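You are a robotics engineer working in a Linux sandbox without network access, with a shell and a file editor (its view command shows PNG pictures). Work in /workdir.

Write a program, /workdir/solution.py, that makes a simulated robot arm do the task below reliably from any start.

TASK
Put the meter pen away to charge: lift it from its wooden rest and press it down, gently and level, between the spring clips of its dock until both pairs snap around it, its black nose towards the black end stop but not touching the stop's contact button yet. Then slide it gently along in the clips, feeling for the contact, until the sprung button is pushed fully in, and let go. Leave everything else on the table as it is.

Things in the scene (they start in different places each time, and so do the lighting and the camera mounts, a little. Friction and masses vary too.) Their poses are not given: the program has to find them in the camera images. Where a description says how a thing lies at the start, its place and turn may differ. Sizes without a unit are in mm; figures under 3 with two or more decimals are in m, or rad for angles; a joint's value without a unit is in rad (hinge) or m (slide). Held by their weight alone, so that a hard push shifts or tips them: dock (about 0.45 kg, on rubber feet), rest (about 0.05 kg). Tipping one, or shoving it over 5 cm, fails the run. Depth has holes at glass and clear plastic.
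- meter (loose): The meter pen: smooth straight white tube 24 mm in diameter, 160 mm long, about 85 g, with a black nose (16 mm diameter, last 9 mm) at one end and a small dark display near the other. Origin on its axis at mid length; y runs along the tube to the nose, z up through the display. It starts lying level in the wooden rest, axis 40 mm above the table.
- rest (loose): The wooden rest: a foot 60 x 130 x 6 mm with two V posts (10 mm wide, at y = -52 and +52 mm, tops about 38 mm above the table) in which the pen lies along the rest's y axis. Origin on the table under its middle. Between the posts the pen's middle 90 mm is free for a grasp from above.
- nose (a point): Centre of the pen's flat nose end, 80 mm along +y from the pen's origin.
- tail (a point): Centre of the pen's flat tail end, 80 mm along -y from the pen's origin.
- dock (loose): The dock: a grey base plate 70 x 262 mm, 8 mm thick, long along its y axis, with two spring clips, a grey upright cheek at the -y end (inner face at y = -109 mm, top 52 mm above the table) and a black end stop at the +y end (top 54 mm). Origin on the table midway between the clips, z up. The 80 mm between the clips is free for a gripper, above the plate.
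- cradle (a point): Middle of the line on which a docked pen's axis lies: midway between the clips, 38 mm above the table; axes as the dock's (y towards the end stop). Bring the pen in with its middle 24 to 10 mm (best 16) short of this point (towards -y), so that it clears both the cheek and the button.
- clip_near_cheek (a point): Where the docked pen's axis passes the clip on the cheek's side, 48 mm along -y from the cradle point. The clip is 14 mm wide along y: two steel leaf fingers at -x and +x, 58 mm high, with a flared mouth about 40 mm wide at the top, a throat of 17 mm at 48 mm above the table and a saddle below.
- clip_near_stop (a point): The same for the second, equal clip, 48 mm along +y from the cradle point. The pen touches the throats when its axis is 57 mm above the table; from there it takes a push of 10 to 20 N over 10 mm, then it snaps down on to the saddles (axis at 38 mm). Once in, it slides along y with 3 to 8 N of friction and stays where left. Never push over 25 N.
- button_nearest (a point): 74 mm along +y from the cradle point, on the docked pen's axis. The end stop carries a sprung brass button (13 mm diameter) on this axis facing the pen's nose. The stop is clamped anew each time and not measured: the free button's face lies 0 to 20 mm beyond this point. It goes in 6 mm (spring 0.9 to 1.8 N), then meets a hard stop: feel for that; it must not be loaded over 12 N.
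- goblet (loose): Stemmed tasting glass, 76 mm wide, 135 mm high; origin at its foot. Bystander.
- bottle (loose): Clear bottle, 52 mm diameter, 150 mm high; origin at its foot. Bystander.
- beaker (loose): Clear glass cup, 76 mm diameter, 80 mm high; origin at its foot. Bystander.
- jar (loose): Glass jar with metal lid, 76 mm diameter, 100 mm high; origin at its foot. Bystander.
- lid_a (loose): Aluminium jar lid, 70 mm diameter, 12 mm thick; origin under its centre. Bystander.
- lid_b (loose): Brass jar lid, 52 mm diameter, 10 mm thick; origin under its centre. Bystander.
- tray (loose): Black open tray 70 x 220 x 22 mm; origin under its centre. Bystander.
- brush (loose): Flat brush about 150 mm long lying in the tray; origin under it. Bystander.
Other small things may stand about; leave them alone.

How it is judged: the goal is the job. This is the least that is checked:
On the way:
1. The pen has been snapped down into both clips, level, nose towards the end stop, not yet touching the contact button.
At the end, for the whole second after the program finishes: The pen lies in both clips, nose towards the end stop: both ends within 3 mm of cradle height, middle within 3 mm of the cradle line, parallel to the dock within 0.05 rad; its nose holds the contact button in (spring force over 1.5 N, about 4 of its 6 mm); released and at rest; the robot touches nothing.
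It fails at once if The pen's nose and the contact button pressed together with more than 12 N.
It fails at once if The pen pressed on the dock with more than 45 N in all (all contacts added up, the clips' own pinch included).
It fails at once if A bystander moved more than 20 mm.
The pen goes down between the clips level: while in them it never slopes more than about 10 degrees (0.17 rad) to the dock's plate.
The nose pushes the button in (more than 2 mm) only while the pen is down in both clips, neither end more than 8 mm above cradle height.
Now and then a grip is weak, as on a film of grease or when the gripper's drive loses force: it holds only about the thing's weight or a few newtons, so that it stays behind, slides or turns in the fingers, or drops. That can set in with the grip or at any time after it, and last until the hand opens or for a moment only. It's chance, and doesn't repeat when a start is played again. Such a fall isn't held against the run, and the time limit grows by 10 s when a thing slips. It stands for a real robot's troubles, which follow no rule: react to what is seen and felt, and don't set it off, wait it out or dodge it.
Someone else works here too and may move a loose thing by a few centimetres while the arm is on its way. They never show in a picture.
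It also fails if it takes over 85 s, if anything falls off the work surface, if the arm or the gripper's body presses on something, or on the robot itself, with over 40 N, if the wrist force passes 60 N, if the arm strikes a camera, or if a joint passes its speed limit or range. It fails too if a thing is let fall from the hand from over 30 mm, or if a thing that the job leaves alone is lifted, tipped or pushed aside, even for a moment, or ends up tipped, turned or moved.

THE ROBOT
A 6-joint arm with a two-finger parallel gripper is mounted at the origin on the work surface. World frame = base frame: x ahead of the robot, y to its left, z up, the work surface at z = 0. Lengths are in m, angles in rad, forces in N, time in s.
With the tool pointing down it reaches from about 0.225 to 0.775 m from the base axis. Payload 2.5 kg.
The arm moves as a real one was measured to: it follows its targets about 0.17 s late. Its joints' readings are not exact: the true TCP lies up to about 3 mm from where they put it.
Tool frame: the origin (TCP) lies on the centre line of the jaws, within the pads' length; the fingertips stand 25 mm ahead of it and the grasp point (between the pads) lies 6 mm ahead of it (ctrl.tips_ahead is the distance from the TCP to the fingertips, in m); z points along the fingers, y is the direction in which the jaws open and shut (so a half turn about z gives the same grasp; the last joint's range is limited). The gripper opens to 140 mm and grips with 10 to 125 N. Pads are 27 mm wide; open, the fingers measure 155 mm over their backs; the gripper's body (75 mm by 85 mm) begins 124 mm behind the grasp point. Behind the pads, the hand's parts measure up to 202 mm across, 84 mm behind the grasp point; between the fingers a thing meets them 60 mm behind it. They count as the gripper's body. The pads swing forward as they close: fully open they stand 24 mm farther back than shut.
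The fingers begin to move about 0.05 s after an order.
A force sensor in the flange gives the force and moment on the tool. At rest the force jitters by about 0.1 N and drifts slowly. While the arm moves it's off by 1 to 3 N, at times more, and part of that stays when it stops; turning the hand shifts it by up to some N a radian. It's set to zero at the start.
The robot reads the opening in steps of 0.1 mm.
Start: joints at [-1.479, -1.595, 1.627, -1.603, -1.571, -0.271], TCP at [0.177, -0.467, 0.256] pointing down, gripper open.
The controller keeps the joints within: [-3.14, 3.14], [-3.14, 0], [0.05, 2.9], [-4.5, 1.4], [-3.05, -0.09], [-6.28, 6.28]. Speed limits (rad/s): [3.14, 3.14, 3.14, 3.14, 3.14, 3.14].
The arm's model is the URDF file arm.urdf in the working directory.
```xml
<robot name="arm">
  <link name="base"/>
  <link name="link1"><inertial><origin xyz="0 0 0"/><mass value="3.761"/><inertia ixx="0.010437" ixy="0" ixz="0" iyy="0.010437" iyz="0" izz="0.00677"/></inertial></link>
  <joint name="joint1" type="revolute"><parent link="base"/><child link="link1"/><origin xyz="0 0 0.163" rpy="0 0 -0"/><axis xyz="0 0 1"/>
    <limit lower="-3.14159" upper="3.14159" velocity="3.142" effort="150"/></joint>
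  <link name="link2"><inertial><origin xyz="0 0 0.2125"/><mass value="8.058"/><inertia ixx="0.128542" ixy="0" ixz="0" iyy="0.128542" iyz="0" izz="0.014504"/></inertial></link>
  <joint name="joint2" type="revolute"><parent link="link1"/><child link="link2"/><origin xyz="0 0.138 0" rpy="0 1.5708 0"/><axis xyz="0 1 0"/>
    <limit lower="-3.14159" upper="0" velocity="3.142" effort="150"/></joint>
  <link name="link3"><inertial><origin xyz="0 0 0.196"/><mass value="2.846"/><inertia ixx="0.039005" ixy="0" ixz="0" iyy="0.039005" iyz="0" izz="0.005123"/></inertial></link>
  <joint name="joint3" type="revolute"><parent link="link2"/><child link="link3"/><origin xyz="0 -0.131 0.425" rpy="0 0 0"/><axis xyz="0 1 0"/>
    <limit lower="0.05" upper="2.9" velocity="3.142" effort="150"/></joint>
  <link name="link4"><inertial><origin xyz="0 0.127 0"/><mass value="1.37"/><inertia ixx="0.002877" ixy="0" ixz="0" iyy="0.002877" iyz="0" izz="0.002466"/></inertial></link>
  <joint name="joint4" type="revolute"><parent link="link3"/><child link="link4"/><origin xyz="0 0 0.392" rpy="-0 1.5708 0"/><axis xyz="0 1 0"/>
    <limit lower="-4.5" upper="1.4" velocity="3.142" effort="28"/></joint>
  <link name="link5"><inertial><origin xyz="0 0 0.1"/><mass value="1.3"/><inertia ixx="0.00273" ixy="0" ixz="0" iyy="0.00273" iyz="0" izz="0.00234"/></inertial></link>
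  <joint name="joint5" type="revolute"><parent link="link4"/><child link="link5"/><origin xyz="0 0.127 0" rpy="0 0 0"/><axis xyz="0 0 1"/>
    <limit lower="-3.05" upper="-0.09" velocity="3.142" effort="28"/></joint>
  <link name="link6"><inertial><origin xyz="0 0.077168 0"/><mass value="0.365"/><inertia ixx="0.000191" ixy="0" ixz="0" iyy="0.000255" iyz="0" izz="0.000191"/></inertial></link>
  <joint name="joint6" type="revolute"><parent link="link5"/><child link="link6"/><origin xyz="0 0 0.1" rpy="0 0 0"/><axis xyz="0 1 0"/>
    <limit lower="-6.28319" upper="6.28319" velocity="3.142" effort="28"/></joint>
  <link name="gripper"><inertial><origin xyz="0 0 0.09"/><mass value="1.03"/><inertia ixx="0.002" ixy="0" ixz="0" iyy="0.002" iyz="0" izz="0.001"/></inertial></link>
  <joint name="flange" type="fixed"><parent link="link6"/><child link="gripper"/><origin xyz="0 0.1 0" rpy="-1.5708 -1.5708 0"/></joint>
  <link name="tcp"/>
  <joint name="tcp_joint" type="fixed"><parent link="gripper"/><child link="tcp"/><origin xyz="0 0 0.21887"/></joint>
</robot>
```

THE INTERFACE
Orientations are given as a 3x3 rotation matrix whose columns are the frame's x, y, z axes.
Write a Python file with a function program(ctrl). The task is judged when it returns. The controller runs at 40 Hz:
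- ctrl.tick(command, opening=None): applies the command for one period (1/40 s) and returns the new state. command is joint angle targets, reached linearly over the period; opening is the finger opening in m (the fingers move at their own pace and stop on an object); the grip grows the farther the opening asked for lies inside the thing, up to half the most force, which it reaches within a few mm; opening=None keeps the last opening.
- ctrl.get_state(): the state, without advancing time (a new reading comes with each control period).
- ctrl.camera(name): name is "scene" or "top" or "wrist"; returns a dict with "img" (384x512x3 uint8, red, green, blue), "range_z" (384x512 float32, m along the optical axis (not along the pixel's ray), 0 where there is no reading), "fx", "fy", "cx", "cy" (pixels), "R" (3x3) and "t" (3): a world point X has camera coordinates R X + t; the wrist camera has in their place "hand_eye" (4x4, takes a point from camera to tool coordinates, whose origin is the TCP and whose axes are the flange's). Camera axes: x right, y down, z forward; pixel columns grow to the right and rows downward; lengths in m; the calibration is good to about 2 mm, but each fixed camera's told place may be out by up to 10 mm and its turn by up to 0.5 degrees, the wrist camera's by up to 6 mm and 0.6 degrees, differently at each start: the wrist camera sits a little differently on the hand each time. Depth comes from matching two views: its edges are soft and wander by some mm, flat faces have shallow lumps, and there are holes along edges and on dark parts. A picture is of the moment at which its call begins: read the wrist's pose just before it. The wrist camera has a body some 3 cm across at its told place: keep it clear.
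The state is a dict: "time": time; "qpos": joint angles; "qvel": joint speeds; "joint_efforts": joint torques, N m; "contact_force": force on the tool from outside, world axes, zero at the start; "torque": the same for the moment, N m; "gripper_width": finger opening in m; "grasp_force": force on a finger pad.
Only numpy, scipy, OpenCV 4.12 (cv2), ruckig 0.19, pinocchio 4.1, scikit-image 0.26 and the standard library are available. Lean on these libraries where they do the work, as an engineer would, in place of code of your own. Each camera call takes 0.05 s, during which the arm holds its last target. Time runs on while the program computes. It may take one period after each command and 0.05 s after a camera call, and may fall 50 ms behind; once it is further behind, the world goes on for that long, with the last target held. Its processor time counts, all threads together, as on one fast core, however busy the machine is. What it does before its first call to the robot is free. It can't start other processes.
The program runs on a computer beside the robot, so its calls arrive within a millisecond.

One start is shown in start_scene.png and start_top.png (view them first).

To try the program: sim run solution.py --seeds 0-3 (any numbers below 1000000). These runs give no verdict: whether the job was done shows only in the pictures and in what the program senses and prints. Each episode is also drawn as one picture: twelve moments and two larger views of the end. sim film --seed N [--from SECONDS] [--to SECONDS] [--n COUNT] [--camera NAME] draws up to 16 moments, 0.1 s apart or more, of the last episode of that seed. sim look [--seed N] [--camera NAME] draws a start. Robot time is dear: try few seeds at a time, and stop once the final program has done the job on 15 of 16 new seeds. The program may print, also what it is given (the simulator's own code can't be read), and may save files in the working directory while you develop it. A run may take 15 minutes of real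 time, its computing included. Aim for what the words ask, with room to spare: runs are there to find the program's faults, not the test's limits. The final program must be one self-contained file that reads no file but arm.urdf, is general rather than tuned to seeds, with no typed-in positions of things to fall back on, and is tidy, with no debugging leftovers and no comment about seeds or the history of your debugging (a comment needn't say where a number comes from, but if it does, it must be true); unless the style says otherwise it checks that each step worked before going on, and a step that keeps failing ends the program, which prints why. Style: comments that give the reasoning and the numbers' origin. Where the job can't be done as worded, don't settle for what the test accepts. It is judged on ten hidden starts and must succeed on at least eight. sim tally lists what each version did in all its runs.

View /workdir/start_scene.png

View /workdir/start_top.png

```bash
cd /workdir; ls -la; cat arm.urdf | head -5; sim --help; sim run --help; sim look --help; sim film --help; nproc; python3 --version
```

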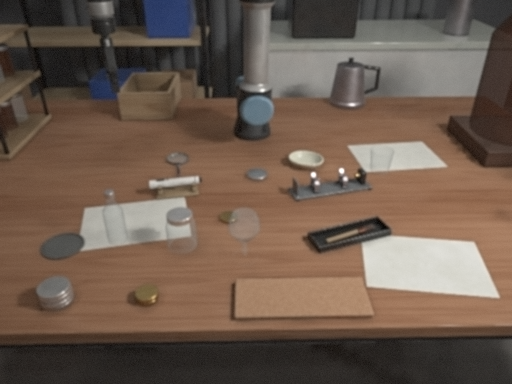

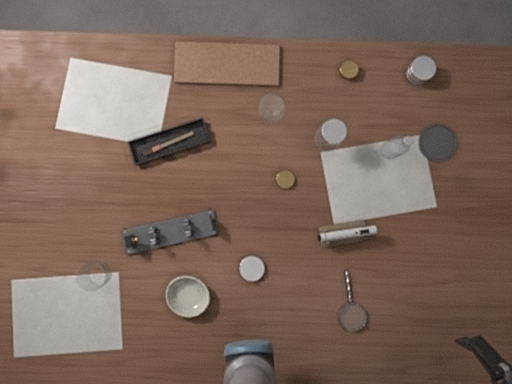

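```text
total 512
drwxr-xr-x  3 agent agent   4096 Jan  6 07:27 .
drwxr-xr-x 23 root  root    4096 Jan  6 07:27 ..
-rw-r--r--  1 agent agent   2854 Jan  1  1970 arm.urdf
drwxr-xr-x  2 agent agent   4096 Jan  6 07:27 pics
-rw-r--r--  1 agent agent 244520 Jan  1  1970 start_scene.png
-rw-r--r--  1 agent agent 260787 Jan  1  1970 start_top.png
<robot name="arm">
  <link name="base"/>
  <link name="link1"><inertial><origin xyz="0 0 0"/><mass value="3.761"/><inertia ixx="0.010437" ixy="0" ixz="0" iyy="0.010437" iyz="0" izz="0.00677"/></inertial></link>
  <joint name="joint1" type="revolute"><parent link="base"/><child link="link1"/><origin xyz="0 0 0.163" rpy="0 0 -0"/><axis xyz="0 0 1"/>
    <limit lower="-3.14159" upper="3.14159" velocity="3.142" effort="150"/></joint>
usage: sim [-h] {run,look,film,tally} ...

positional arguments:
  {run,look,film,tally}

options:
  -h, --help            show this help message and exit
usage: sim run [-h] [--seeds SEEDS] [--film] program

positional arguments:
  program

options:
  -h, --help     show this help message and exit
  --seeds SEEDS
  --film
usage: sim look [-h] [--seed SEED] [--camera CAMERA]

options:
  -h, --help       show this help message and exit
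  --seed SEED
  --camera CAMERA
usage: sim film [-h] [--seed SEED] [--from START] [--to STOP] [--n N]
                [--camera CAMERA]

options:
  -h, --help       show this help message and exit
  --seed SEED
  --from START
  --to STOP
  --n N
  --camera CAMERA
4
Python 3.13.15
```

```bash
cd /workdir; for s in 0 1 2 3 4 5; do sim look --seed $s --camera top; done; sim look --seed 0 --camera wrist; sim look --seed 1 --camera scene; ls pics; python3 -c "import cv2, pinocchio, ruckig, scipy, skimage; print('ok')"; python3 -c "import matplotlib"
```

```text
picture: /workdir/pics/look_1.png
picture: /workdir/pics/look_2.png
picture: /workdir/pics/look_3.png
picture: /workdir/pics/look_4.png
picture: /workdir/pics/look_5.png
picture: /workdir/pics/look_6.png
picture: /workdir/pics/look_7.png
picture: /workdir/pics/look_8.png
look_1.png
look_2.png
look_3.png
look_4.png
look_5.png
look_6.png
look_7.png
look_8.png
ok
Traceback (most recent call last):
  File "<string>", line 1, in <module>
    import matplotlib
ModuleNotFoundError: No module named 'matplotlib'
```

```bash
cd /workdir; python3 -c "
import cv2,numpy as np
im=[cv2.imread(f'pics/look_{i}.png') for i in range(1,9)]
print([i.shape for i in im])
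cv2.imwrite('m.png',np.vstack([np.hstack(im[0:3]),np.hstack(im[3:6]),np.hstack(im[6:8]+[im[0]*0])]))"
```

View /workdir/m.png

```text
[(384, 512, 3), (384, 512, 3), (384, 512, 3), (384, 512, 3), (384, 512, 3), (384, 512, 3), (384, 512, 3), (384, 512, 3)]
```

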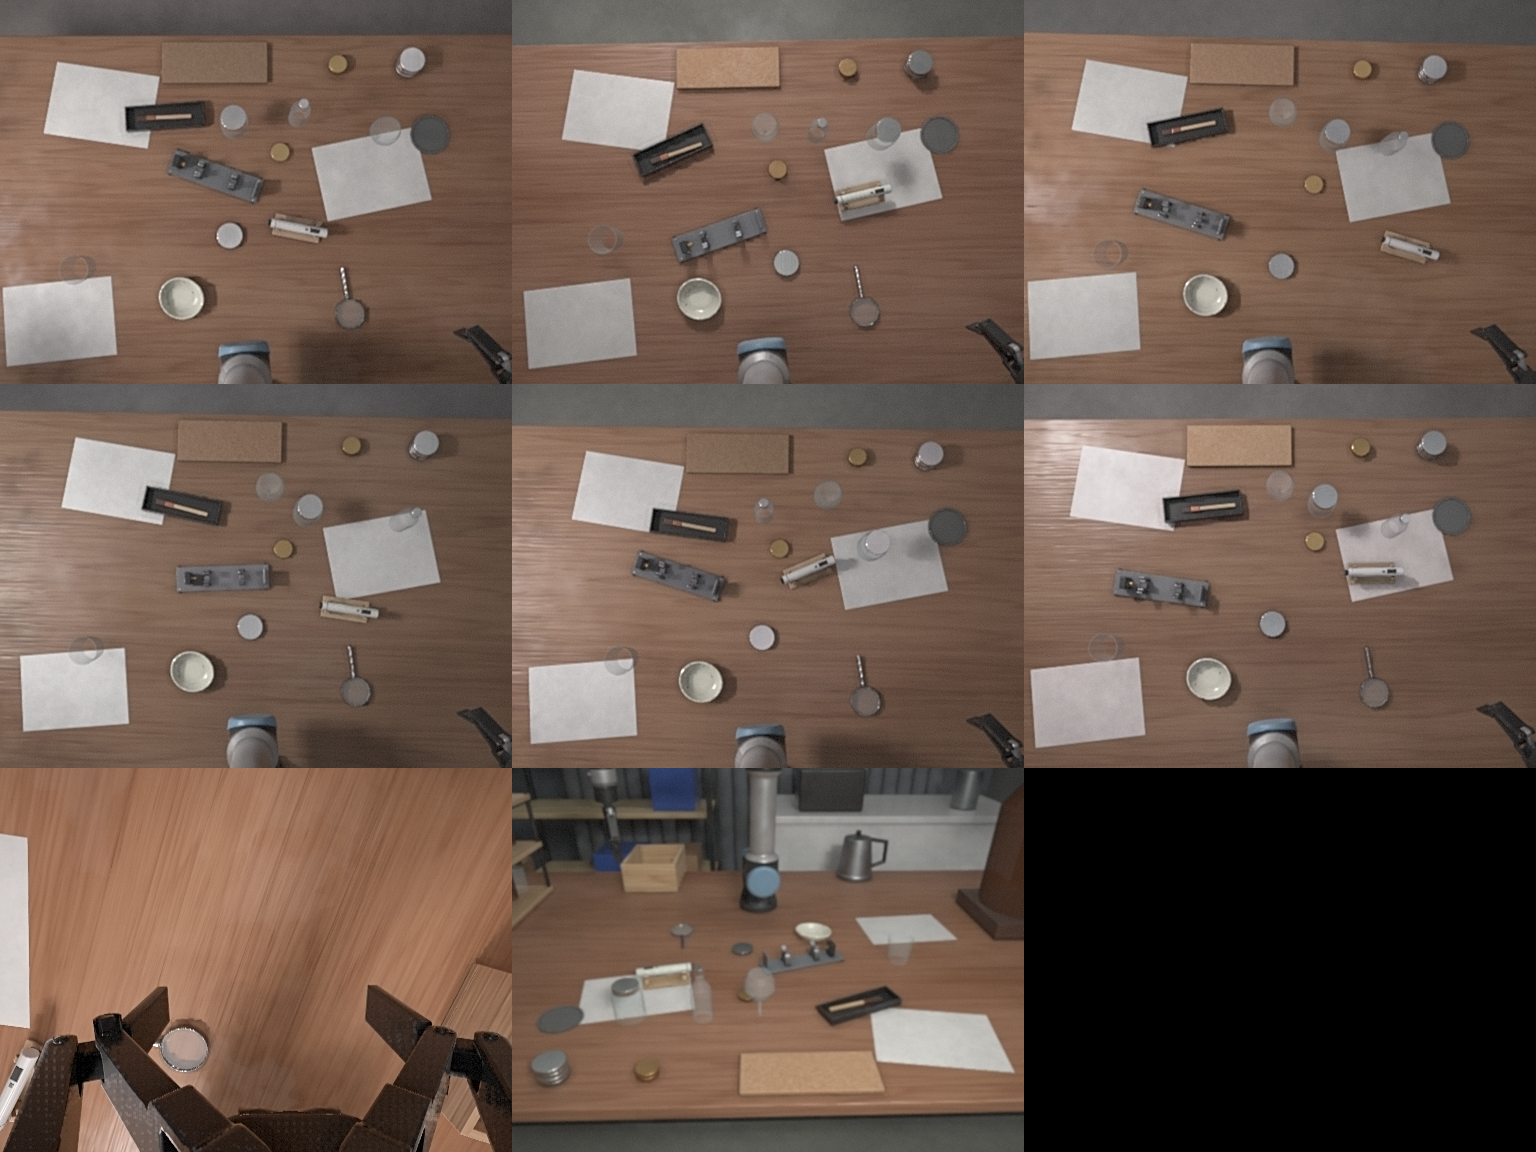

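```bash
cd /workdir; mkdir -p dev data; cat > dev/cap0.py <<'E'
import pickle, glob, numpy as np
def program(ctrl):
    d={n:ctrl.camera(n) for n in ("top","scene","wrist")}
    d['top2']=ctrl.camera('top')
    d['state']=ctrl.get_state()
    n=len(glob.glob('data/start_*.pkl'))
    pickle.dump(d,open(f'data/start_{int(abs(d["top"]["t"][0])*1e7)}.pkl','wb'))
    np.set_printoptions(precision=4,suppress=True)
    for k in ("top","scene","wrist"):
        print(k,{a:b for a,b in d[k].items() if a not in('img','range_z')})
    print(d['state'],ctrl.tips_ahead,[a for a in dir(ctrl) if not a.startswith('_')])
E
sim run dev/cap0.py --seeds 0-3; ls -lat data
```

```text
seed 0: ran (1.5 s)
  peaks (forces smoothed over 0.04 s; joint_speed as a share of its limit): {'wrist_N': 0.02, 'joint_speed': 0.0}
  printed:
    top {'fx': 428.0253896650726, 'fy': 428.0253896650726, 'cx': 250.67945225901738, 'cy': 193.12756042054954, 'R': array([[-0.0102, -0.9999,  0.0018],
           [-0.9964,  0.01  , -0.0839],
           [ 0.0839, -0.0026, -0.9965]]), 't': array([0.0057, 0.5698, 1.1502])}
    scene {'fx': 448.4869202960134, 'fy': 448.4869202960134, 'cx': 256.0421825001208, 'cy': 197.12889155723582, 'R': array([[ 0.0066,  0.9999,  0.009 ],
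           [ 0.5239,  0.0042, -0.8518],
           [-0.8518,  0.0103, -0.5238]]), 't': array([-0.0212, -0.2412,  1.7939])}
    wrist {'fx': 293.6048946301337, 'fy': 293.6048946301337, 'cx': 253.46878833579262, 'cy': 193.26535721751875, 'hand_eye': array([[-0.0004, -0.9781, -0.2081,  0.0689],
           [ 1.    , -0.0004,  0.0003, -0.0078],
           [-0.0004, -0.2081,  0.9781, -0.1998],
           [ 0.    ,  0.    ,  0.    ,  1.    ]])}
    {'time': 0.2, 'qpos': array([-1.4793, -1.5945,  1.6272, -1.6035, -1.5708, -0.2713]), 'qvel': array([-0.0008,  0.    ,  0.0006,  0.0005, -0.0004,  0.0002]), 'joint_efforts': array([  0.0064, -22.8192, -23.7087,  -2.6346,   0.0107,  -0.0101]), 'contact_force': array([-0.1971, -0.0556, -0.2132]), 'torque': array([-0.0068,  0.0053, -0.007 ]), 'grasp_force': 0.0, 'gripper_width': 0.140012} 0.025 ['PlanningError', 'camera', 'get_state', 'tick', 'tips_ahead']
seed 1: ran (1.5 s)
  peaks (forces smoothed over 0.04 s; joint_speed as a share of its limit): {'wrist_N': 0.02, 'joint_speed': 0.0}
  printed:
    top {'fx': 428.0253896650726, 'fy': 428.0253896650726, 'cx': 250.67945225901738, 'cy': 193.12756042054954, 'R': array([[-0.0203, -0.9998, -0.0041],
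           [-0.9955,  0.0206, -0.0929],
           [ 0.093 ,  0.0022, -0.9957]]), 't': array([0.0288, 0.5583, 1.1656])}
    scene {'fx': 448.4869202960134, 'fy': 448.4869202960134, 'cx': 256.0421825001208, 'cy': 197.12889155723582, 'R': array([[ 0.0296,  0.9995,  0.0086],
           [ 0.5076, -0.0076, -0.8615],
           [-0.8611,  0.0298, -0.5076]]), 't': array([-0.0362, -0.2449,  1.7816])}
    wrist {'fx': 293.6048946301337, 'fy': 293.6048946301337, 'cx': 253.46878833579262, 'cy': 193.26535721751875, 'hand_eye': array([[-0.0004, -0.9781, -0.2081,  0.0689],
           [ 1.    , -0.0004,  0.0003, -0.0078],
           [-0.0004, -0.2081,  0.9781, -0.1998],
           [ 0.    ,  0.    ,  0.    ,  1.    ]])}
    {'time': 0.2, 'qpos': array([-1.4793, -1.5945,  1.6272, -1.6035, -1.5708, -0.2713]), 'qvel': array([-0.0001, -0.0003, -0.0007, -0.0003,  0.    , -0.    ]), 'joint_efforts': array([ -0.0021, -22.8118, -23.7151,  -2.6375,   0.0093,  -0.0009]), 'contact_force': array([-0.0659, -0.074 , -0.1538]), 'torque': array([-0.0013, -0.0019,  0.0052]), 'grasp_force': 0.0, 'gripper_width': 0.140012} 0.025 ['PlanningError', 'camera', 'get_state', 'tick', 'tips_ahead']
seed 2: ran (1.5 s)
  peaks (forces smoothed over 0.04 s; joint_speed as a share of its limit): {'wrist_N': 0.02, 'joint_speed': 0.0}
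  printed:
    top {'fx': 428.0253896650726, 'fy': 428.0253896650726, 'cx': 250.67945225901738, 'cy': 193.12756042054954, 'R': array([[ 0.0115, -0.9996,  0.025 ],
           [-0.9959, -0.0137, -0.09  ],
           [ 0.0903, -0.0239, -0.9956]]), 't': array([-0.0067,  0.5713,  1.1774])}
    scene {'fx': 448.4869202960134, 'fy': 448.4869202960134, 'cx': 256.0421825001208, 'cy': 197.12889155723582, 'R': array([[ 0.0018,  0.9998, -0.018 ],
           [ 0.5192, -0.0163, -0.8545],
           [-0.8546, -0.0078, -0.5192]]), 't': array([-0.0046, -0.2567,  1.8004])}
    wrist {'fx': 293.6048946301337, 'fy': 293.6048946301337, 'cx': 253.46878833579262, 'cy': 193.26535721751875, 'hand_eye': array([[-0.0004, -0.9781, -0.2081,  0.0689],
           [ 1.    , -0.0004,  0.0003, -0.0078],
           [-0.0004, -0.2081,  0.9781, -0.1998],
           [ 0.    ,  0.    ,  0.    ,  1.    ]])}
    {'time': 0.2, 'qpos': array([-1.4793, -1.5945,  1.6272, -1.6035, -1.5708, -0.2713]), 'qvel': array([-0.0013,  0.0015, -0.    ,  0.0007,  0.0018, -0.0006]), 'joint_efforts': array([ -0.0056, -22.8102, -23.7119,  -2.6334,  -0.0034,   0.0041]), 'contact_force': array([-0.1017, -0.1548, -0.2171]), 'torque': array([ 0.0063,  0.01  , -0.0131]), 'grasp_force': 0.0, 'gripper_width': 0.140012} 0.025 ['PlanningError', 'camera', 'get_state', 'tick', 'tips_ahead']
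seed 3: ran (1.5 s)
  peaks (forces smoothed over 0.04 s; joint_speed as a share of its limit): {'wrist_N': 0.02, 'joint_speed': 0.0}
  printed:
    top {'fx': 428.0253896650726, 'fy': 428.0253896650726, 'cx': 250.67945225901738, 'cy': 193.12756042054954, 'R': array([[ 0.0235, -0.9997, -0.0065],
           [-0.998 , -0.0231, -0.0592],
           [ 0.059 ,  0.0079, -0.9982]]), 't': array([0.0103, 0.5481, 1.1913])}
    scene {'fx': 448.4869202960134, 'fy': 448.4869202960134, 'cx': 256.0421825001208, 'cy': 197.12889155723582, 'R': array([[ 0.0063,  0.9999, -0.0078],
           [ 0.5231, -0.0099, -0.8522],
           [-0.8522,  0.0013, -0.5232]]), 't': array([-0.0035, -0.2636,  1.8014])}
    wrist {'fx': 293.6048946301337, 'fy': 293.6048946301337, 'cx': 253.46878833579262, 'cy': 193.26535721751875, 'hand_eye': array([[-0.0004, -0.9781, -0.2081,  0.0689],
           [ 1.    , -0.0004,  0.0003, -0.0078],
           [-0.0004, -0.2081,  0.9781, -0.1998],
           [ 0.    ,  0.    ,  0.    ,  1.    ]])}
    {'time': 0.2, 'qpos': array([-1.4793, -1.5945,  1.6272, -1.6035, -1.5708, -0.2713]), 'qvel': array([ 0.0009, -0.0005,  0.0001,  0.0003, -0.0006, -0.0009]), 'joint_efforts': array([ -0.    , -22.8362, -23.6996,  -2.6323,   0.0067,   0.0151]), 'contact_force': array([ 0.0105, -0.1442,  0.0339]), 'torque': array([-0.0031, -0.0067, -0.0037]), 'grasp_force': 0.0, 'gripper_width': 0.140012} 0.025 ['PlanningError', 'camera', 'get_state', 'tick', 'tips_ahead']
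4 run
total 21528
-rw-r--r-- 1 agent agent 5506987 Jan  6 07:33 start_102714.pkl
-rw-r--r-- 1 agent agent 5506987 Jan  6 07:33 start_288088.pkl
drwxr-xr-x 2 agent agent    4096 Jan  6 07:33 .
-rw-r--r-- 1 agent agent 5506987 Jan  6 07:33 start_56830.pkl
-rw-r--r-- 1 agent agent 5506987 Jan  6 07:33 start_66635.pkl
drwxr-xr-x 5 agent agent    4096 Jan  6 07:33 ..
```

```bash
cd /workdir; mv data/start_56830.pkl data/s0.pkl; mv data/start_288088.pkl data/s1.pkl; mv data/start_66635.pkl data/s2.pkl; mv data/start_102714.pkl data/s3.pkl
cat > dev/v0.py <<'E'
import pickle,cv2,numpy as np
def cloud(c):
    v,u=np.mgrid[:384,:512]; z=c['range_z']
    P=np.stack([(u-c['cx'])/c['fx']*z,(v-c['cy'])/c['fy']*z,z],-1)
    return (P-c['t'])@c['R']
rows=[]
for s in (0,1):
    d=pickle.load(open(f'data/s{s}.pkl','rb'))
    c=d['top'];W=cloud(c)
    h=cv2.applyColorMap(np.clip((W[...,2]+.02)/.1*255,0,255).astype('u1'),cv2.COLORMAP_TURBO);h[c['range_z']==0]=0
    a=np.hstack([c['img'][70:290,100:420,::-1],h[70:290,100:420]])
    rows.append(cv2.resize(a,None,fx=3,fy=3,interpolation=cv2.INTER_NEAREST))
    print(np.std((d['top']['range_z']-d['top2']['range_z'])[200:300,10:60]), np.std(W[300:340,380:430,2]),np.mean(W[300:340,380:430,2]))
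cv2.imwrite('m.png',np.vstack(rows))
E
python3 dev/v0.py
```

View /workdir/m.png

```text
0.100275904 0.10295323176086867 0.009961053792078893
0.10496748 0.054423571457554235 -0.001963260153262455
```

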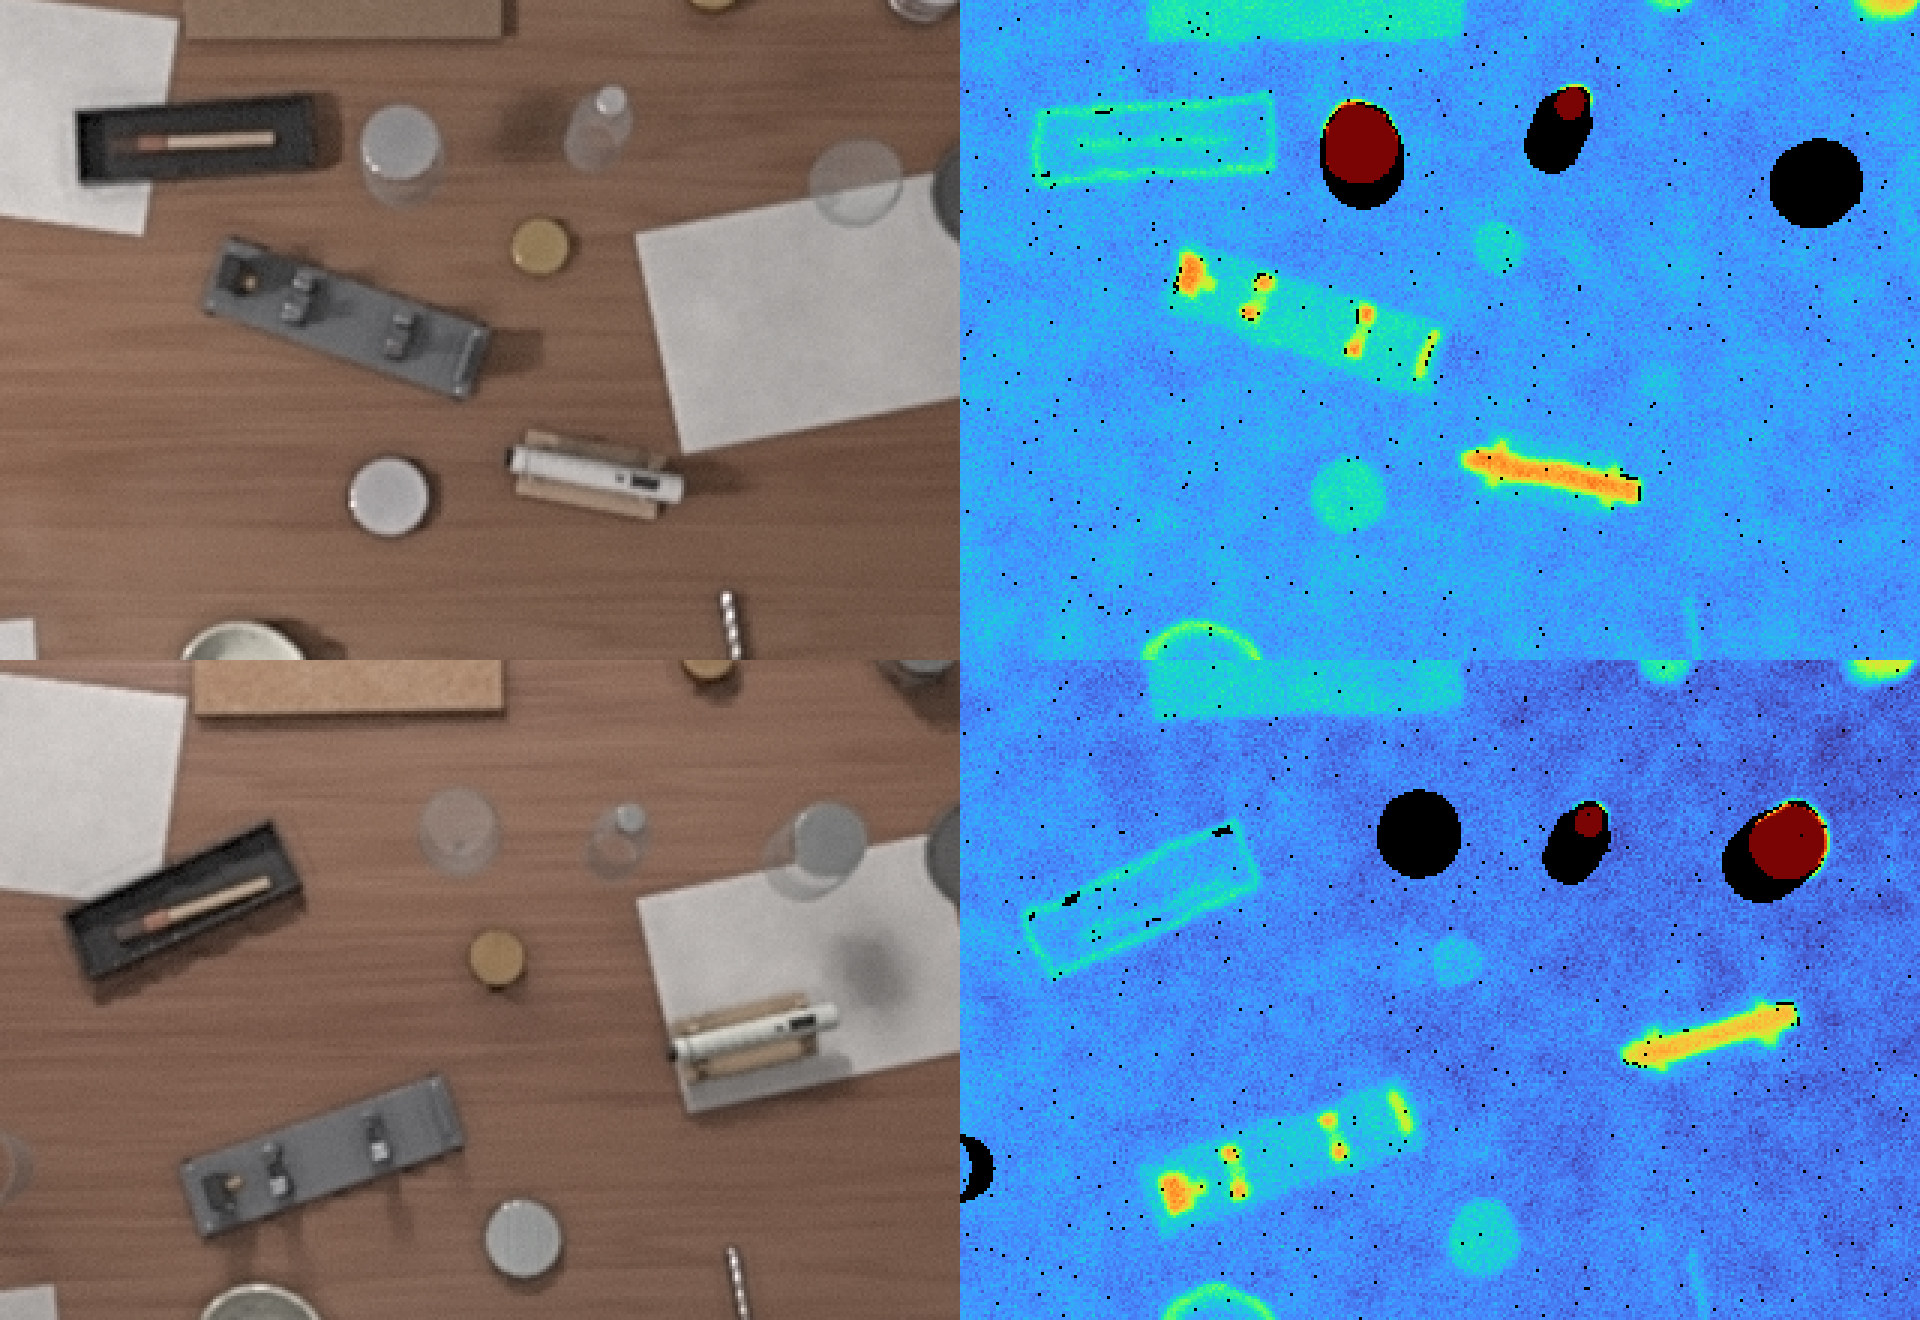

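```bash
cd /workdir; cat > dev/base.py <<'E'
import numpy as np, cv2, pinocchio as pin
from scipy import ndimage
DT=1/40
MODEL=pin.buildModelFromUrdf("arm.urdf"); DATA=MODEL.createData(); TCP=MODEL.getFrameId("tcp")
def fk(q):
    pin.framesForwardKinematics(MODEL,DATA,np.asarray(q,float)); return DATA.oMf[TCP].homogeneous.copy()
def ik(T,q):
    q=np.array(q,float); goal=pin.SE3(T)
    for _ in range(30):
        pin.framesForwardKinematics(MODEL,DATA,q)
        e=pin.log6(DATA.oMf[TCP].actInv(goal)).vector
        if np.abs(e).max()<1e-6: break
        J=pin.computeFrameJacobian(MODEL,DATA,q,TCP,pin.LOCAL)
        q+=J.T@np.linalg.solve(J@J.T+1e-6*np.eye(6),e)
    return q
def down(p,yaw):
    c,s=np.cos(yaw),np.sin(yaw); T=np.eye(4); T[:3,:3]=[[c,s,0],[s,-c,0],[0,0,-1]]; T[:3,3]=p; return T
def cloud(c,T):
    v,u=np.mgrid[:384,:512]; z=c['range_z']
    P=np.stack([(u-c['cx'])/c['fx']*z,(v-c['cy'])/c['fy']*z,z],-1)
    return P@T[:3,:3].T+T[:3,3]
def camT(c):
    T=np.eye(4);T[:3,:3]=c['R'].T;T[:3,3]=-c['R'].T@c['t'];return T
def coarse(c):
    W=cloud(c,camT(c)); ok=(c['range_z']>0)&(W[...,0]>.2)&(W[...,0]<.8)&(abs(W[...,1])<.55)
    P=W[ok][::7]; m=abs(P[:,2]-np.median(P[:,2]))<.01
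    for t in(.005,.004,.004):
        A=np.c_[P[:,:2],np.ones(len(P))];k=np.linalg.lstsq(A[m],P[m,2],rcond=None)[0]; m=abs(A@k-P[:,2])<t
    h=W[...,2]-W[...,0]*k[0]-W[...,1]*k[1]-k[2]
    hs=cv2.medianBlur(np.where(ok,h,0).astype('f4'),3)
    lab,n=ndimage.label(ndimage.binary_opening(hs>.005))
    out={}
    for i in range(1,n+1):
        m=(lab==i)&ok
        if m.sum()<200: continue
        hi=m&(h>.03)
        if hi.sum()<40: continue
        p=W[hi][:,:2]; c0=p.mean(0); a=np.linalg.svd(p-c0,full_matrices=False)[2][0]
        if a[1]<0:a=-a
        s=(p-c0)@a; L=np.ptp(s); c0=c0+a*(s.max()+s.min())/2
        if .14<L<.18 and c['img'][hi].mean()>100: out['pen']=(c0,np.arctan2(a[1],a[0]))
        if .2<L<.27: out['dock']=(c0,np.arctan2(a[1],a[0]))
    return out
class Arm:
    def __init__(s,ctrl):
        s.c=ctrl; s.st=ctrl.get_state(); s.q=np.array(s.st['qpos']); s.log=[]
    def tick(s,T=None,op=None):
        if T is not None: s.q=ik(T,s.q)
        s.st=s.c.tick(s.q,op); s.log.append((s.st,s.q.copy())); return s.st
    def wait(s,t,op=None):
        for _ in range(int(t/DT)): s.tick(None,op)
    def move(s,p,yaw,t,op=None,lin=False):
        T0=fk(s.q); y0=np.arctan2(T0[1,0],T0[0,0]); dy=(yaw-y0+np.pi)%(2*np.pi)-np.pi
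        n=int(t/DT)
        for i in range(1,n+1):
            u=i/n; u=u if lin else u**3*(10-15*u+6*u*u)
            s.tick(down(T0[:3,3]+(np.array(p)-T0[:3,3])*u,y0+dy*u),op)
E
cat > dev/t.py <<'E'
import sys;sys.path.insert(0,'dev')
from base import *
import pickle
np.set_printoptions(precision=4,suppress=True)
for s in range(4):
    d=pickle.load(open(f'data/s{s}.pkl','rb')); print(coarse(d['top']))
print(fk(d['state']['qpos']))
rows=[]
for s in range(4):
    d=pickle.load(open(f'data/s{s}.pkl','rb'));c=d['wrist'];W=cloud(c,c['hand_eye'])
    h=cv2.applyColorMap(np.clip((W[...,2]+.1)/.15*255,0,255).astype('u1'),cv2.COLORMAP_TURBO);h[c['range_z']==0]=0
    rows.append(np.hstack([c['img'][...,::-1],h])[180:])
cv2.imwrite('m.png',cv2.resize(np.vstack(rows),None,fx=1.6,fy=1.6))
E
python3 dev/t.py
```

View /workdir/m.png

```text
{'dock': (array([0.6225, 0.0988]), np.float64(1.2346747825346147)), 'pen': (array([ 0.4736, -0.1233]), np.float64(1.3654804536589267))}
{'pen': (array([ 0.5472, -0.2577]), np.float64(1.8057547403896579)), 'dock': (array([0.4471, 0.1368]), np.float64(1.9022915574882866))}
{'dock': (array([0.5078, 0.2601]), np.float64(1.2873197097626263)), 'pen': (array([ 0.4224, -0.3743]), np.float64(1.277448785612886))}
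{'dock': (array([0.5451, 0.0938]), np.float64(1.632740571119346)), 'pen': (array([ 0.4645, -0.249 ]), np.float64(1.4767652381802843))}
[[ 0.3549 -0.9349 -0.      0.1775]
 [-0.9349 -0.3549  0.     -0.4675]
 [-0.      0.     -1.      0.2562]
 [ 0.      0.      0.      1.    ]]
```

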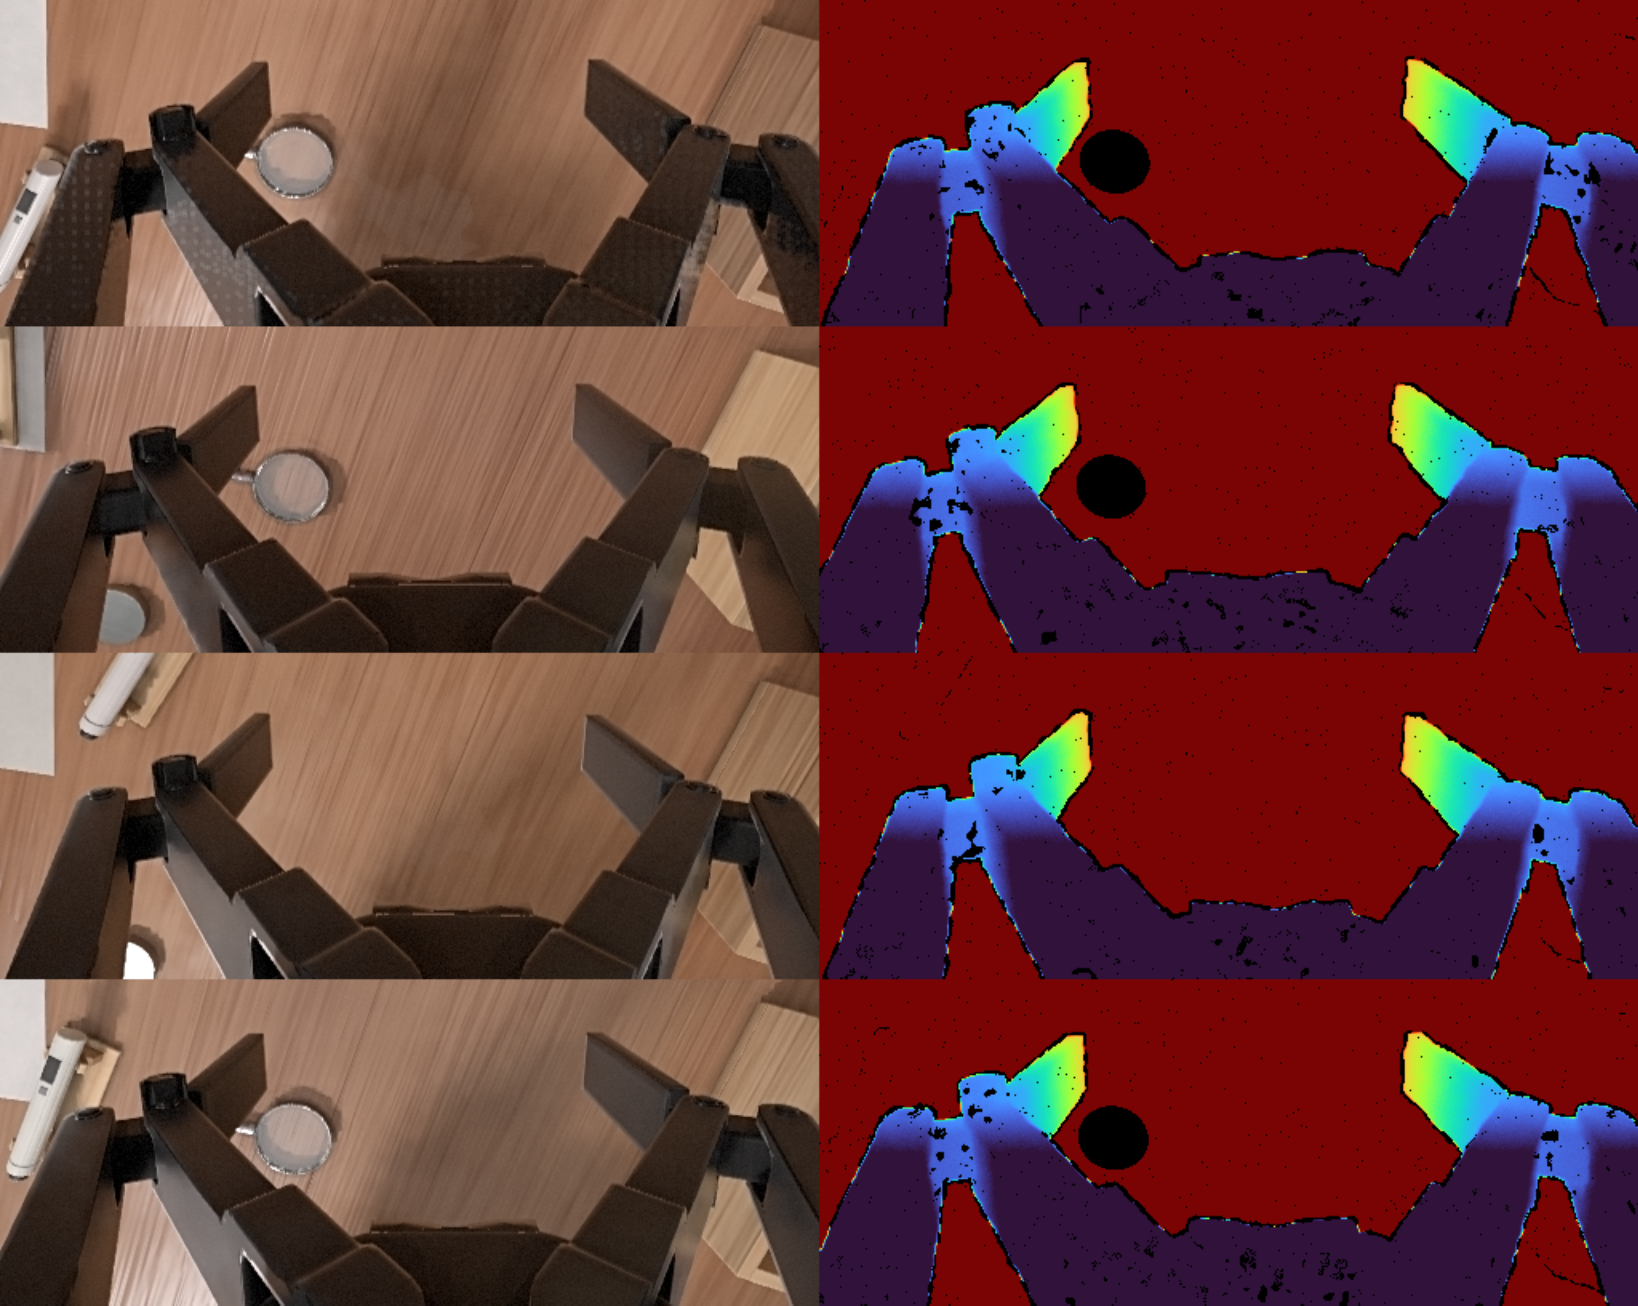

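```bash
cd /workdir; cat > dev/t.py <<'E'
import sys;sys.path.insert(0,'dev')
from base import *
import pickle
np.set_printoptions(precision=4,suppress=True)
ims=[]
for s in range(4):
    d=pickle.load(open(f'data/s{s}.pkl','rb'));c=d['wrist'];W=cloud(c,c['hand_eye'])
    ok=c['range_z']>0
    T=fk(d['state']['qpos']); Ww=W@T[:3,:3].T+T[:3,3]
    P=Ww[ok&(abs(Ww[...,2])<.02)]; m=np.ones(len(P),bool)
    for t in(.005,.003,.003):
        A=np.c_[P[:,:2]-T[:2,3],np.ones(len(P))];k=np.linalg.lstsq(A[m],P[m,2],rcond=None)[0]; m=abs(A@k-P[:,2])<t
    print('table',k,np.std((A@k-P[:,2])[m]))
    m=ok&(W[...,2]>-.06)&(W[...,2]<.03)
    P=W[m]*1000
    im=np.zeros((400,1500,3),'u1')
    for p in P:
        im[int(p[2]*4+280),int(np.clip(p[1]*4+400,0,799))]=255
        im[int(p[2]*4+280),int(np.clip(p[0]*4+(950 if p[1]<0 else 1250),0,1499))]=255
    for x in(120,680,950-54,950+54,1250-54,1250+54): im[:,x,2]=255
    im[284,:,2]=255
    ims.append(im)
    for sg in(-1,1):
        Q=P[(P[:,1]*sg>55)&(P[:,1]*sg<85)&(P[:,2]>-35)]
        print(sg,len(Q),np.median(Q[:,1]),np.percentile(Q[:,0],[2,98]),np.percentile(Q[:,2],[98]))
cv2.imwrite('m.png',np.vstack(ims))
E
python3 dev/t.py
```

View /workdir/m.png

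```text
table [0.0037 0.0039 0.0062] 0.0008842573593836857
-1 703 -67.82458328736399 [-27.7211  10.0134] [15.3244]
1 946 71.944676632976 [-17.4393  10.6339] [5.0397]
table [-0.0021  0.0023  0.0031] 0.0008902648496569034
-1 802 -73.60450973727774 [-22.3494  10.636 ] [14.6237]
1 921 66.64880970257477 [-18.4988  11.3634] [6.4602]
table [-0.0072 -0.0026  0.0005] 0.000889041798729674
-1 793 -68.57551233015307 [-19.5098   9.1143] [10.9214]
1 980 71.84619662332328 [-21.4728   8.4628] [9.5078]
table [0.0001 0.0035 0.0033] 0.0008905631000443465
-1 768 -69.72318108652749 [-24.5701  12.9114] [9.977]
1 941 71.08765859806789 [-17.9611  13.1691] [7.8354]
```

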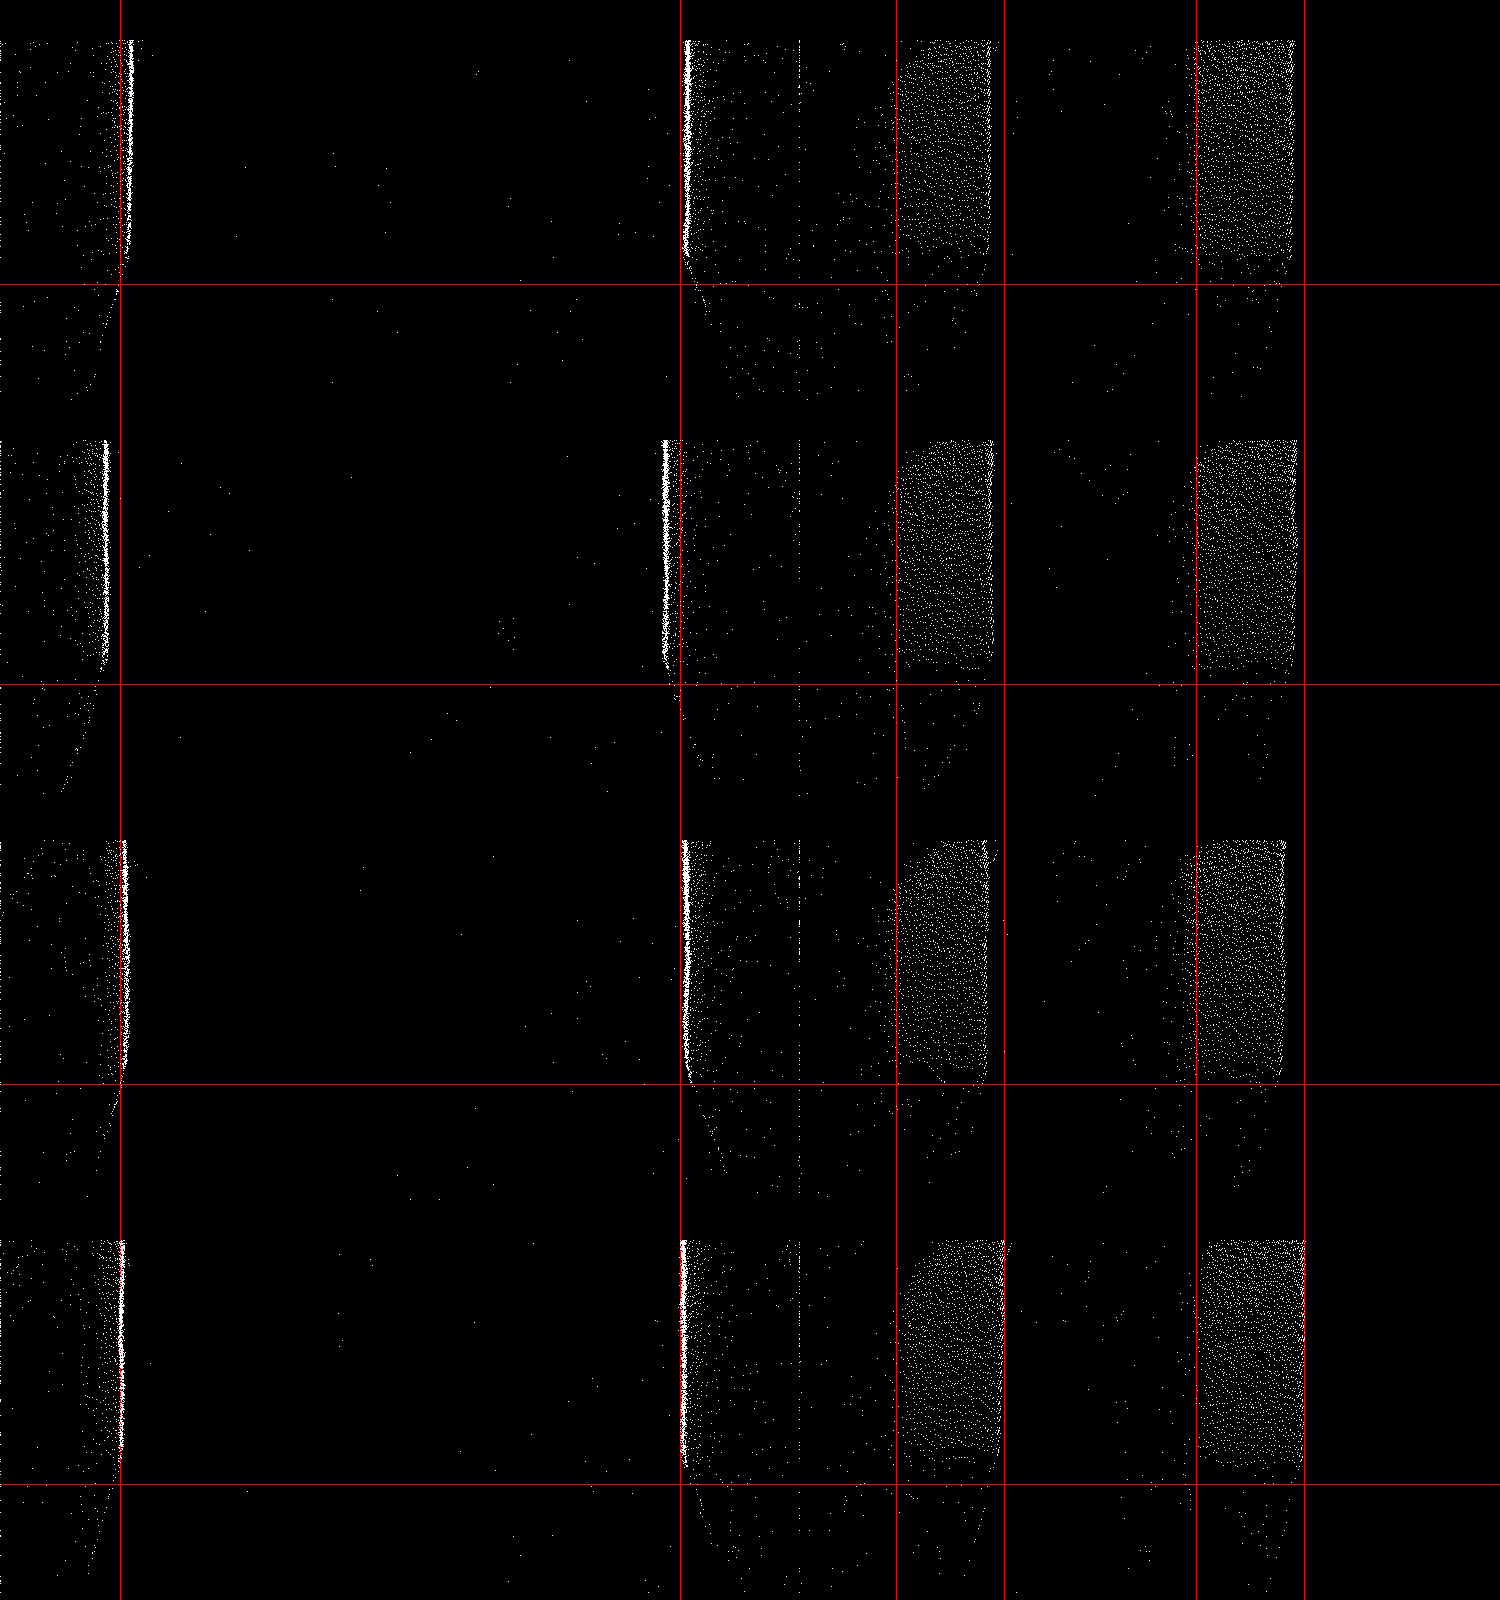

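```bash
cd /workdir; cat > dev/cap1.py <<'E'
import sys;sys.path.insert(0,'/workdir/dev')
import pickle
E
cat dev/base.py >> dev/cap1.py; cat >> dev/cap1.py <<'E'
def program(ctrl):
    a=Arm(ctrl); shots={}
    top=ctrl.camera('top'); f=coarse(top); shots['top']=top
    c=ctrl.camera('wrist'); HE=c['hand_eye'].copy(); W=cloud(c,HE); P=W[(c['range_z']>0)&(W[...,2]>-.045)&(W[...,2]<-.015)]
    L=P[(P[:,1]<-.055)];R=P[P[:,1]>.055]
    HE[1,3]-=(np.median(L[:,1])+np.median(R[:,1]))/2
    HE[0,3]-=(np.percentile(L[:,0],97)+np.percentile(R[:,0],97))/2-.0135
    def shot(n):
        a.wait(.4); st=ctrl.get_state(); c=ctrl.camera('wrist'); c['T']=fk(st['qpos']); c['HE']=HE; c['st']=st; shots[n]=c
        return c,cloud(c,c['T']@HE)
    shot('start')
    (p,yaw),(d,dyaw)=f['pen'],f['dock']
    ax=np.array([np.cos(yaw),np.sin(yaw)]); dx=np.array([np.cos(dyaw),np.sin(dyaw)])
    a.move([*(p-.04*ax),.22],yaw,2.5,.07); shot('pen_hi')
    a.move([*(p-.03*ax),.12],yaw,1); c,W=shot('pen_lo')
    ok=c['range_z']>0; z0=np.median(W[ok&(abs(W[...,2])<.012)][:,2])
    m=ok&(W[...,2]-z0>.044)&(W[...,2]-z0<.06)&(np.linalg.norm(W[...,:2]-p,axis=-1)<.11)
    lab,n=ndimage.label(m); m=lab==np.argmax(np.bincount(lab[m]))
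    Q=W[m][:,:2]; c0=Q.mean(0); ax=np.linalg.svd(Q-c0,full_matrices=False)[2][0]; ax*=np.sign(ax[1]); s=(Q-c0)@ax
    p2=c0+ax*(s.min()+.08); yaw2=np.arctan2(ax[1],ax[0]); print(p,yaw,p2,yaw2,np.ptp(s),z0)
    p=p2;yaw=yaw2
    a.move([*(p+.008*ax),.1],yaw,.7,.05); shot('pen_over')
    a.move([*(p+.008*ax),.047],yaw,1,.05); shot('pen_at')
    for w in np.linspace(.05,.01,30): a.tick(None,w)
    shot('grip'); print(a.st)
    a.move([*(p+.008*ax),.12],yaw,1); shot('lifted')
    a.move([*(d-.03*dx),.18],dyaw,2); shot('dock_hi')
    a.move([*(d-.03*dx),.11],dyaw,1); shot('dock_lo')
    a.move([*(d-.015*dx),.09],dyaw,.7); shot('dock_90')
    a.move([*(d-.08*dx),.13],dyaw,1); shot('dock_back')
    shots['top_end']=ctrl.camera('top');shots['scene_end']=ctrl.camera('scene')
    shots['log']=a.log
    pickle.dump(shots,open(f'data/c_{int(abs(top["t"][0])*1e7)}.pkl','wb'))
E
sim run dev/cap1.py --seeds 0-1; ls data pics
```

```text
seed 0: ran (18.05 s)
  peaks (forces smoothed over 0.04 s; joint_speed as a share of its limit): {'wrist_N': 5.49, 'joint_speed': 0.39}
  printed:
    [ 0.47375693 -0.12355169] 1.3678389617503477 [ 0.46684019 -0.12560644] 1.393206889725934 0.15877329490768577 0.005432320482994024
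    {'time': 8.675, 'qpos': array([-0.527532, -1.477812,  2.07396 , -2.167584, -1.5708  , -1.920744]), 'qvel': array([ 0.0006502 , -0.00098798,  0.00056888, -0.00055883,  0.00140179,
           -0.00180092]), 'joint_efforts': array([-1.47606998e-01, -2.23498270e+01, -1.86810367e+01, -2.56745627e+00,
            2.25573180e-02,  1.35930017e-02]), 'contact_force': array([ -7.95353119, -13.34141173,   4.78518649]), 'torque': array([-0.27849309,  0.59815704,  0.16588747]), 'grasp_force': 60.82858253270388, 'gripper_width': 0.02088}
seed 1: ran (18.05 s)
  peaks (forces smoothed over 0.04 s; joint_speed as a share of its limit): {'wrist_N': 4.24, 'joint_speed': 0.52}
  printed:
    [ 0.54741631 -0.2576867 ] 1.8114162701958687 [ 0.55576275 -0.26836544] 1.7992099595959188 0.15909168628099501 0.003531634416021695
    {'time': 8.675, 'qpos': array([-0.660324, -1.195644,  1.708512, -2.084148, -1.570788, -2.45958 ]), 'qvel': array([ 0.00052959,  0.00046377, -0.00015679,  0.00020995,  0.00108089,
            0.00086373]), 'joint_efforts': array([-1.76663485e-01, -3.58113534e+01, -1.99966541e+01, -2.65191733e+00,
            1.34915783e-03,  7.86174092e-03]), 'contact_force': array([-6.84687468, 10.12213932,  4.27122382]), 'torque': array([0.30467734, 0.31579662, 0.13721274]), 'grasp_force': 60.861330293118954, 'gripper_width': 0.02088}
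seed 0 drawn, picture: /workdir/pics/film_6_0.png
seed 1 drawn, picture: /workdir/pics/film_6_1.png
2 run
data:
c_288088.pkl
c_56830.pkl
s0.pkl
s1.pkl
s2.pkl
s3.pkl

pics:
film_6_0.png
film_6_1.png
look_1.png
look_2.png
look_3.png
look_4.png
look_5.png
look_6.png
look_7.png
look_8.png
```

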